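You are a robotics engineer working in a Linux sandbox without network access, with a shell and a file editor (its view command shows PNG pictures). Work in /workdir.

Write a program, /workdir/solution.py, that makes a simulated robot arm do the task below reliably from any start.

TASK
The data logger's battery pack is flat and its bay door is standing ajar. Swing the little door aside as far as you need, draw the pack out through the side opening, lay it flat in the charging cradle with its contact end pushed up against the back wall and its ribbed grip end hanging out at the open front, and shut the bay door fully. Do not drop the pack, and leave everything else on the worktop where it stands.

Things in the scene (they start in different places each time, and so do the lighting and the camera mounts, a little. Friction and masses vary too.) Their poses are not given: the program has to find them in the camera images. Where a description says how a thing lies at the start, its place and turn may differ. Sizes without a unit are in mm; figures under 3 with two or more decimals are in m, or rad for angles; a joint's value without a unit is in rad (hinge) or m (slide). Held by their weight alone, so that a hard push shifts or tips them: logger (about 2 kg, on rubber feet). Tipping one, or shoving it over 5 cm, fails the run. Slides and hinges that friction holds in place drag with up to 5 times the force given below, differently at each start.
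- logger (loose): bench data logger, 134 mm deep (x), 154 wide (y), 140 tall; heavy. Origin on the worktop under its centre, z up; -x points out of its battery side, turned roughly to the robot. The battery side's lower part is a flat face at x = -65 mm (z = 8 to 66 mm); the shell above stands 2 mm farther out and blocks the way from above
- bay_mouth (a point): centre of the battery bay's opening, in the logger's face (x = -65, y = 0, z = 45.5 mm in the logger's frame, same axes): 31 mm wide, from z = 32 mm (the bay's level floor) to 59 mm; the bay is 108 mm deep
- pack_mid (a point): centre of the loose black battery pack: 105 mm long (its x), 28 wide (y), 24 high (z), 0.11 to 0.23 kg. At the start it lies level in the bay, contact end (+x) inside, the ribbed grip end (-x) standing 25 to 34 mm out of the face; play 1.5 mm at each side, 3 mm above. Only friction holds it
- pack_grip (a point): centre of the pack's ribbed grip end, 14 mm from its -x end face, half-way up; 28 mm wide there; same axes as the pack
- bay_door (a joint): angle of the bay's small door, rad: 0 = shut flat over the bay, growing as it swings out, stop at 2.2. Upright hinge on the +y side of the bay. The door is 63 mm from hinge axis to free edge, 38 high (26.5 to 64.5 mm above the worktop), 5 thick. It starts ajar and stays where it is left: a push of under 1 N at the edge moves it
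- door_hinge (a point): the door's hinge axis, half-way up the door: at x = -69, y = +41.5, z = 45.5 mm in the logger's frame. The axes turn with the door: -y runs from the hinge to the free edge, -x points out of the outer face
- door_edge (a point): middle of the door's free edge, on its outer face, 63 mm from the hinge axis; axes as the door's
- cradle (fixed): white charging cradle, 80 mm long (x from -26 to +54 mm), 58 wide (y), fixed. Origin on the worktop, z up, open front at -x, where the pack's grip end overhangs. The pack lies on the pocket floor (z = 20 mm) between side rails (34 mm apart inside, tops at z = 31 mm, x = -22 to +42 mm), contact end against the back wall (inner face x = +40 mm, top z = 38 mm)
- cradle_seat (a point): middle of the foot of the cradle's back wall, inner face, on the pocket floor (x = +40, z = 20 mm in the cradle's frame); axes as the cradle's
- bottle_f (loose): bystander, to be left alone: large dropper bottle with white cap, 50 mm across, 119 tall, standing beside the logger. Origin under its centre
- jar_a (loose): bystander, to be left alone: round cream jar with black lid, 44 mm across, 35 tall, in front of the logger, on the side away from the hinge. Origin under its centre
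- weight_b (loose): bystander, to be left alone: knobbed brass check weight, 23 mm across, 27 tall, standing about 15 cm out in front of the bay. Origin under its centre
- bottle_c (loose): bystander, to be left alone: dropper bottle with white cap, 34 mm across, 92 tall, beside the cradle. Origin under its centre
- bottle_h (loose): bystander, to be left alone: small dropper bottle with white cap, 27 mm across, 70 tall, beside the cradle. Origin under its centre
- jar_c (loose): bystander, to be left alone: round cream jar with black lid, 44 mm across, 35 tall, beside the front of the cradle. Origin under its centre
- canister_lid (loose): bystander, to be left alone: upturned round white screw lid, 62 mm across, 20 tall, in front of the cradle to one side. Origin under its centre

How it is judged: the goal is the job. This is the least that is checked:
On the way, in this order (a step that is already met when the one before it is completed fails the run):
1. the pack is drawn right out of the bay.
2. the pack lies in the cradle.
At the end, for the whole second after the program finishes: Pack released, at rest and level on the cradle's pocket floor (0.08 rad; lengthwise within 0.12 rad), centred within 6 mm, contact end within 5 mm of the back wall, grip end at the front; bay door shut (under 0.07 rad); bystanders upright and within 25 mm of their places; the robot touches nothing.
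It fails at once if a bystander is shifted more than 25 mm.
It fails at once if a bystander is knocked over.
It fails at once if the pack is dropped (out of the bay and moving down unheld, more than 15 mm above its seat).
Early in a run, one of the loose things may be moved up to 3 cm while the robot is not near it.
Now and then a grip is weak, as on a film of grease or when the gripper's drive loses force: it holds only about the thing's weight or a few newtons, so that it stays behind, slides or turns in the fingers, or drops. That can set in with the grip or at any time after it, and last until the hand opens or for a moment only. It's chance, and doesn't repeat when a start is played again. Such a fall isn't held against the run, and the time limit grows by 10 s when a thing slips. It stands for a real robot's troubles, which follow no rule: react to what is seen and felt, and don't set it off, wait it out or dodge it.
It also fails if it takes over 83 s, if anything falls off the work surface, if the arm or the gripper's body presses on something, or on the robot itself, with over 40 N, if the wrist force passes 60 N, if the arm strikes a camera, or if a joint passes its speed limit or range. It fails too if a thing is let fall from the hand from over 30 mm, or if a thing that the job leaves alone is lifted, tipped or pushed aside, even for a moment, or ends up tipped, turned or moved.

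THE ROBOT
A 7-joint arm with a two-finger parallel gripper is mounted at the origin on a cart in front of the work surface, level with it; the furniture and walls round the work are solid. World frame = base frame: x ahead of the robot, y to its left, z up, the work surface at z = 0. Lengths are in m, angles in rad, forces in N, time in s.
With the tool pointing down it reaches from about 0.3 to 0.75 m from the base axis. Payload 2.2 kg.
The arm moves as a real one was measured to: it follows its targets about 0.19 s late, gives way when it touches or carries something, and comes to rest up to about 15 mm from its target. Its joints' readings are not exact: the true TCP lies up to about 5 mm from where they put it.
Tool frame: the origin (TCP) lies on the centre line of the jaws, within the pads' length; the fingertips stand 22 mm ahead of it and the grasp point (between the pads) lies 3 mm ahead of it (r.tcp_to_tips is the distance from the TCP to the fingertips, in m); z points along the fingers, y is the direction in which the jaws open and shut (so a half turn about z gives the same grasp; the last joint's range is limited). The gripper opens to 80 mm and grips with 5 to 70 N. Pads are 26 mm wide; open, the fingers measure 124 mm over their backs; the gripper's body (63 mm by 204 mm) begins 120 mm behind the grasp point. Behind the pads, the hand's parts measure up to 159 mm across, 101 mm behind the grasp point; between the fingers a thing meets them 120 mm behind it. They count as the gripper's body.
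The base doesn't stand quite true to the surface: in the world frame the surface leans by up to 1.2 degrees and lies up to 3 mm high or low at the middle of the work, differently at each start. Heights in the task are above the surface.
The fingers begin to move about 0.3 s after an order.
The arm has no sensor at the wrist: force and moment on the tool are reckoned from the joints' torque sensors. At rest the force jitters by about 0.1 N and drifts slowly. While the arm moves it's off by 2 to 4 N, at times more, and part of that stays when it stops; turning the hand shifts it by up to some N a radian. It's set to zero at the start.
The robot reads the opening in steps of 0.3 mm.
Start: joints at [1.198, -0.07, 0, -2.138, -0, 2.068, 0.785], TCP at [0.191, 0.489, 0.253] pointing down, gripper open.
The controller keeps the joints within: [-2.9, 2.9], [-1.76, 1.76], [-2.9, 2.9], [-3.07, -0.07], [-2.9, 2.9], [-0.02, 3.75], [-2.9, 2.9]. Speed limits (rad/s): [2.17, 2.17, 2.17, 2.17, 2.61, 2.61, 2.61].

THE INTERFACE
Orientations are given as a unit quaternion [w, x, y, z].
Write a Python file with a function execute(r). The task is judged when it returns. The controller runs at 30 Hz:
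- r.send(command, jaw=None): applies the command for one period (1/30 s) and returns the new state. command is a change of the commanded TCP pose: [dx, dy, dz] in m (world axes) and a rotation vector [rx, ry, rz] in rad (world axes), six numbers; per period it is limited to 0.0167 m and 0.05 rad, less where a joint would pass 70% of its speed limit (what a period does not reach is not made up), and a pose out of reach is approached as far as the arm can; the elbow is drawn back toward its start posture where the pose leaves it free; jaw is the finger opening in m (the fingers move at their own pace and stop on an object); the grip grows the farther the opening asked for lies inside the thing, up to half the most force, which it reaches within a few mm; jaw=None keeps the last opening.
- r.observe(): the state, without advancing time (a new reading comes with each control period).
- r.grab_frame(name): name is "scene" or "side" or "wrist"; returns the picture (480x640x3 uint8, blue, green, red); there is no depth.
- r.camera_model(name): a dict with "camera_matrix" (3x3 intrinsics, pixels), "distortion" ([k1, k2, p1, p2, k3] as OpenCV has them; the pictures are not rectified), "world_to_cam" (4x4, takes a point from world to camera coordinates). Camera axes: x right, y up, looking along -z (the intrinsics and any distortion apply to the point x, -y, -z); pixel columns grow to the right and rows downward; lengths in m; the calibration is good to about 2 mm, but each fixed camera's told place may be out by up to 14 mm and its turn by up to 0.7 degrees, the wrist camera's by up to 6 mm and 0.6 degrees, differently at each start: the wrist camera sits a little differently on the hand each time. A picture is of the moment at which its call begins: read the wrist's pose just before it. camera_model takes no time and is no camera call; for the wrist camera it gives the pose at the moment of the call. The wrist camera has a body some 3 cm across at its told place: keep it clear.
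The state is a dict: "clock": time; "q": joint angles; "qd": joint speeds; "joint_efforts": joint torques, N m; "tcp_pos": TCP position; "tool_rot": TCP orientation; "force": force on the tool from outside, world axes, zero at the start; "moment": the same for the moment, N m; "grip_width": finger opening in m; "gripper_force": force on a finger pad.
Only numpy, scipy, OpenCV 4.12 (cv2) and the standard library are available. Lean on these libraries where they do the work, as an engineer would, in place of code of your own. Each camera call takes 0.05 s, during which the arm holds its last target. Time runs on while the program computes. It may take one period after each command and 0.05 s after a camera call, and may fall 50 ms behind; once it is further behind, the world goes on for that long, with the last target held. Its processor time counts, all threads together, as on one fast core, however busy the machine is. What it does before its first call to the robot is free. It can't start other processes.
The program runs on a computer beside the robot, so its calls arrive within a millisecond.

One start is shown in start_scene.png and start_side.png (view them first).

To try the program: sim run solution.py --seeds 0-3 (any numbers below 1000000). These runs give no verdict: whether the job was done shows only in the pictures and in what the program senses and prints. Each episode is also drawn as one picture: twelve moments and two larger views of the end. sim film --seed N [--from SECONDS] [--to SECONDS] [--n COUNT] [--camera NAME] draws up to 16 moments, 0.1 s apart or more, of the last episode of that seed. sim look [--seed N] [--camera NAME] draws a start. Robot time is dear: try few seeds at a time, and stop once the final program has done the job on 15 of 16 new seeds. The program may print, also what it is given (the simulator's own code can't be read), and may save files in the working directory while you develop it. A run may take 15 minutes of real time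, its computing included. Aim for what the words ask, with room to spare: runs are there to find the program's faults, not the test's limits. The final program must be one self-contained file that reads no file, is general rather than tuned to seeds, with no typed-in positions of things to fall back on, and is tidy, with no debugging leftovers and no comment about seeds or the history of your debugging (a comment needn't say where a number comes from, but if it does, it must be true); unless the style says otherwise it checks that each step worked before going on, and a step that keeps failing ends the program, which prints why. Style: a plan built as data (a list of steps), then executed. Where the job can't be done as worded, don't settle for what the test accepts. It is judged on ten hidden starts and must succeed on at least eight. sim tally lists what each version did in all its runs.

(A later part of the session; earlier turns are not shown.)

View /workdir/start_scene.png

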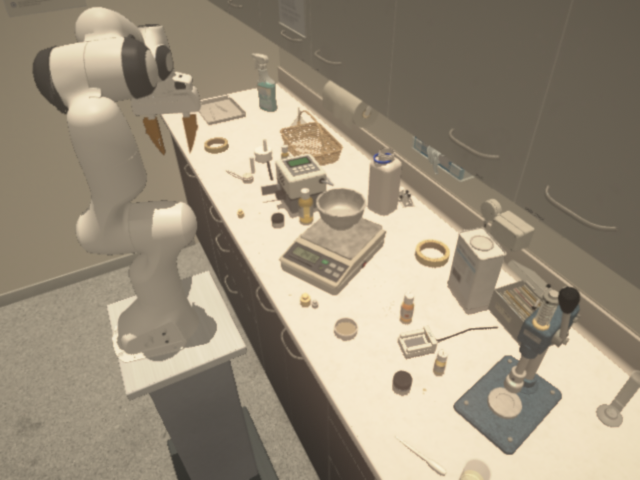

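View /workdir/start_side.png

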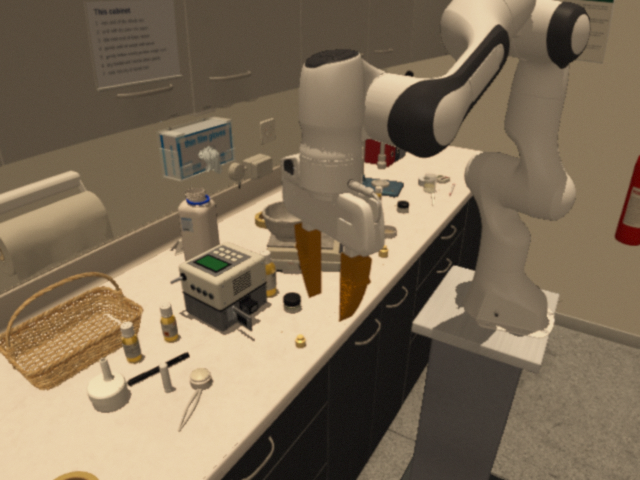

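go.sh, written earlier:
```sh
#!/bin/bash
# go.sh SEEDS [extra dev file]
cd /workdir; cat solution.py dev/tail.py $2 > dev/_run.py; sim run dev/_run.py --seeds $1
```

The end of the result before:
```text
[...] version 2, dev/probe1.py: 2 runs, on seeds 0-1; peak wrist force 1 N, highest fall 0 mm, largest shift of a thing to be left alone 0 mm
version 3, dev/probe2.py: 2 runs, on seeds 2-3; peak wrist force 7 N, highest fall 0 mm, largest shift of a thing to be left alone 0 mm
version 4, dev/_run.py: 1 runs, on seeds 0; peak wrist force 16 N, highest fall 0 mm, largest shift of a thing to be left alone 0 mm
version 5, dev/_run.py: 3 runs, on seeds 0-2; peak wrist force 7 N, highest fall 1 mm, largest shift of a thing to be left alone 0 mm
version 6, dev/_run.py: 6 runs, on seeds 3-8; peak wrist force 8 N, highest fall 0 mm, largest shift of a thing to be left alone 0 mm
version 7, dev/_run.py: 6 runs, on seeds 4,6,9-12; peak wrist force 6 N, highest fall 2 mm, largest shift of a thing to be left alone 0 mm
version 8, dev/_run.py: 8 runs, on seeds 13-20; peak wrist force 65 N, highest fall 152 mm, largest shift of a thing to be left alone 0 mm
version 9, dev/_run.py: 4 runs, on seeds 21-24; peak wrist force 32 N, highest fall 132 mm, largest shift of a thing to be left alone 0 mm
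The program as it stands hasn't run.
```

```bash
cd /workdir && dev/go.sh 25-28 | grep -v -E "calibrate|spot the|qmin"
```

```text
seed 25: ran (48.28 s)
  peaks (forces smoothed over 0.04 s; joint_speed as a share of its limit): {'wrist_N': 5.03, 'joint_speed': 0.55}
  printed:
    data/r_1799216109.608_4a18.pkl
      0.0 s  find the cradle
    cradle [ 585.99 -329.68    1.6   243.     -0.02   -0.01]
      3.7 s  measure the logger
    logger [ 615.93  347.27   -3.71 -156.31   -2.01   -3.06] 1.0
      6.9 s  open the door
    door 1.8000000000000012 0.41444286623344206
     12.3 s  find the pack
    stub [-44.73   0.61  44.49   2.1    0.23   0.  ] 29 1.0
     12.6 s  grip the pack
    grip 0.026025 34.97204661369324 [   38.89     0.      20.96     0.42  -299.22 -3140.82]
     15.6 s  draw the pack out
    held [ -0.44   0.58  -2.7   -2.88 -10.38   7.48] 0.9204216603742323 0.00980004329413998
     18.0 s  lift the pack
    held [ -0.44   0.51  -2.73  -1.52 -11.49   8.97] 0.9045184830504011 0.002943071145666516
     19.6 s  carry the pack
    held [ -0.44   0.39  -2.68  -4.53 -11.56  10.03] 0.9045004074208184 0.018053230195906763
    cradle [-3.48  2.04 -0.2  -3.37 -0.04 -0.06] [1. 1. 1. 1.]
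    held [ -0.45   0.35  -2.69  -4.04 -11.39   9.29] 0.9204220476875995 0.010417449764365835
     24.9 s  lay the pack in the cradle
    held [ -0.45   0.37  -2.72  -1.63 -10.45   8.92] 0.920420283632955 -0.0008387076058641093
    held [ -0.44   0.32  -2.74  -5.47 -10.69   9.09] 0.9204229091284992 -0.0012747044139258972
    down True [-6.2  -1.07  0.92 -1.53 -1.22 -7.36]
    fwd True [ 1.8   0.51  0.07 -2.15  2.83 -3.18]
     31.8 s  check the pack's seat
    seated [ 1.7  -0.42 -0.38 -3.53 14.42 -3.39] 1.0
     32.9 s  measure the logger again
    logger [ 615.68  347.08   -3.8  -155.64   -0.05   -3.93] 1.0
     37.5 s  shut the door
    door 1.8000000000000012 0.3925675517458409
    shut True -74.52458864408011
    flat [-1.28  0.   -3.23 -2.23 -0.53  0.03] [0.94 1.  ]
    The pack is in the cradle and the door is shut.
seed 26: ran (44.53 s, 0.05 s of it while the program computed)
  peaks (forces smoothed over 0.04 s; joint_speed as a share of its limit): {'wrist_N': 4.89, 'joint_speed': 0.36}
  printed:
    data/r_1799216109.591_dff2.pkl
      0.0 s  find the cradle
    cradle [525.91 365.4    0.65   9.59  -0.04  -0.04]
      2.6 s  measure the logger
    logger [ 552.85 -225.71   -2.59  119.87    3.42  -13.52] 1.0
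      5.3 s  open the door
    door 1.7800000000000011 0.3651676585453455
     10.7 s  find the pack
    stub [-40.77   1.28  45.41   1.08   0.04   0.  ] 25 0.8821357182258734
     10.9 s  grip the pack
    grip 0.026025 34.992811381816864 [  41.24    0.     21.87    0.08 -301.2  3139.77]
     14.1 s  draw the pack out
    held [-1.62 -0.03 -1.8  -0.66 -5.52  1.79] 0.9363461913121613 0.01711729978496425
     16.6 s  lift the pack
    held [-1.64  0.03 -1.83  0.27 -8.09  0.84] 0.9204259449741333 0.004770730285267495
     18.2 s  carry the pack
    held [-1.66  0.08 -1.64 -0.82 -6.65  1.23] 0.9045031317081089 0.002892045473263879
    cradle [-1.47  2.78 -3.53  0.05 -0.03  0.03] [1. 1. 1. 1.]
    held [-1.66  0.11 -1.56 -2.04 -4.84  1.44] 0.9204221880719065 0.004744968786113266
     22.9 s  lay the pack in the cradle
    held [-1.65  0.11 -1.76 -0.34 -7.2   0.66] 0.9204246617215551 0.0011046163701805267
    held [-1.46  0.2  -2.15 -2.73 -0.26  1.78] 0.9129468454106027 -0.009418987643049097
    down True [-5.7   0.6  -0.52 -1.79 -9.35  0.29]
    fwd True [-0.26 -0.28  0.57  0.06 -4.59 -2.96]
     29.1 s  check the pack's seat
    seated [ 0.5   0.69  0.86 -4.85  8.48 -1.  ] 1.0
     30.1 s  measure the logger again
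    logger [ 552.66 -226.04   -2.79  118.62    2.35  -15.77] 1.0
     34.5 s  shut the door
    door 1.7800000000000011 0.32053022095720163
    shut True -71.80425884471084
    flat [-0.68 -0.   -2.81  3.36 -0.49  0.02] [1. 1.]
    The pack is in the cradle and the door is shut.
seed 27: ran (47.58 s, 0.06 s of it while the program computed)
  peaks (forces smoothed over 0.04 s; joint_speed as a share of its limit): {'wrist_N': 5.8, 'joint_speed': 0.34}
  printed:
    data/r_1799216109.505_d563.pkl
      0.0 s  find the cradle
    cradle [ 496.1   363.58   13.48 -144.12   -0.      0.04]
      2.6 s  measure the logger
    logger [ 551.2  -287.74   -1.24  -84.22  -15.5     3.24] 1.0
      5.6 s  open the door
    door 1.8600000000000012 0.32791198588260095
     11.3 s  find the pack
    stub [-36.83   1.35  44.9   -0.27  -0.04  -0.  ] 21 0.9402226828337811
     11.5 s  grip the pack
    grip 0.026025 34.973381012678146 [  44.19    0.     23.35    1.04 -301.01 3140.86]
     16.5 s  draw the pack out
    held [ -2.25  -0.43  -2.37   2.55   6.95 -10.52] 0.9363809092917028 -0.014575147635733733
     19.1 s  lift the pack
    held [-2.17 -0.45 -2.34  3.64  9.18 -9.68] 0.9138455046723898 -0.030444793814542126
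     20.6 s  carry the pack
    held [-2.27 -0.35 -2.23  0.47  0.56 -9.8 ] 0.9363851189301778 -0.006144283159159732
    cradle [-3.49  1.46 -2.48  4.48 -0.03  0.05] [0.94 1.   1.   1.  ]
    held [-2.25 -0.33 -2.29  0.54  0.56 -9.52] 0.9363852812297637 -0.0004901853000681022
     25.4 s  lay the pack in the cradle
    held [ -2.24  -0.27  -2.32  -0.16  -0.29 -10.22] 0.8727137219977648 9.05390778179675e-05
    held [-2.06 -0.06 -3.17 -0.06 20.07 -4.5 ] 0.925093305629532 -0.022400649289543967
    down True [ -6.1    0.68  -3.04  -6.16 -22.36   5.3 ]
    fwd True [ -0.63  -0.62   1.24  -5.56 -18.49   2.59]
     31.9 s  check the pack's seat
    seated [  0.72   0.27   0.47  -0.79 -29.87   3.18] 1.0
     32.8 s  measure the logger again
    logger [ 550.38 -287.72   -1.37  -82.88  -10.21    3.25] 1.0
     37.4 s  shut the door
    door 1.8800000000000012 0.3013967274192477
    shut True -71.88265593506479
    flat [ 0.49  0.   -5.26 -2.56 -0.94  0.05] [1. 1.]
    The pack is in the cradle and the door is shut.
seed 28: ran (50.58 s, 0.06 s of it while the program computed)
  peaks (forces smoothed over 0.04 s; joint_speed as a share of its limit): {'wrist_N': 5.04, 'joint_speed': 0.55}
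  printed:
    data/r_1799216109.504_8616.pkl
      0.0 s  find the cradle
    cradle [ 503.52 -335.06    4.32  255.39   -0.      0.  ]
      3.8 s  measure the logger
    logger [ 624.35  335.59    6.29 -238.71  -21.58    4.96] 0.9166666666666666
      7.3 s  open the door
    door 1.7800000000000011 0.30296743206750715
     12.8 s  find the pack
    stub [-39.62   1.15  45.31   2.3    0.07  -0.12] 25 0.9183917427728483
     13.0 s  grip the pack
    grip 0.026025 34.940832425584745 [   43.38     0.      22.65    -0.78  -299.67 -3141.36]
     16.1 s  draw the pack out
    held [-3.16  0.62 -1.51 -3.68  9.47 11.7 ] 0.8996863343392063 -0.029143091112352804
     18.6 s  lift the pack
    held [-3.23  0.62 -1.55 -3.97  0.77 10.72] 0.9363857657226824 -0.028240322641922132
     20.1 s  carry the pack
    held [-3.3   0.42 -1.4  -1.72 -3.34 13.71] 0.9045778850862745 -0.0013765739670462264
    cradle [-2.98  3.31  0.42  1.99 -0.06 -0.03] [1. 1. 1. 1.]
    held [-3.28  0.38 -1.45 -1.4  -3.14 14.  ] 0.9363894922701356 0.0013661967167907707
     26.2 s  lay the pack in the cradle
    held [-3.27  0.4  -1.51 -2.24 -1.49 12.83] 0.9363879372489635 -0.0004798329176950566
    held [-3.13  0.29 -1.8  -3.83 14.5   8.47] 0.9363773771904025 -0.017451044208300296
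    down True [ -6.14  -1.2   -1.4    8.58 -17.39  -8.36]
    fwd True [  1.49   0.72   0.6    2.57 -13.7   -2.55]
     33.6 s  check the pack's seat
    seated [  1.36  -0.66  -0.05  -2.1  -21.31  -3.28] 1.0
     34.9 s  measure the logger again
    logger [ 624.17  335.74    5.99 -239.8   -22.85    4.02] 1.0
     39.5 s  shut the door
    door 1.7800000000000011 0.3133606611966911
    shut True -74.57028881005274
    flat [-1.23 -0.   -4.59  9.11 -0.73  0.03] [1. 1.]
    The pack is in the cradle and the door is shut.
seed 25 drawn, picture: /workdir/pics/film_38_25.png
seed 26 drawn, picture: /workdir/pics/film_38_26.png
seed 27 drawn, picture: /workdir/pics/film_38_27.png
seed 28 drawn, picture: /workdir/pics/film_38_28.png
4 run
```

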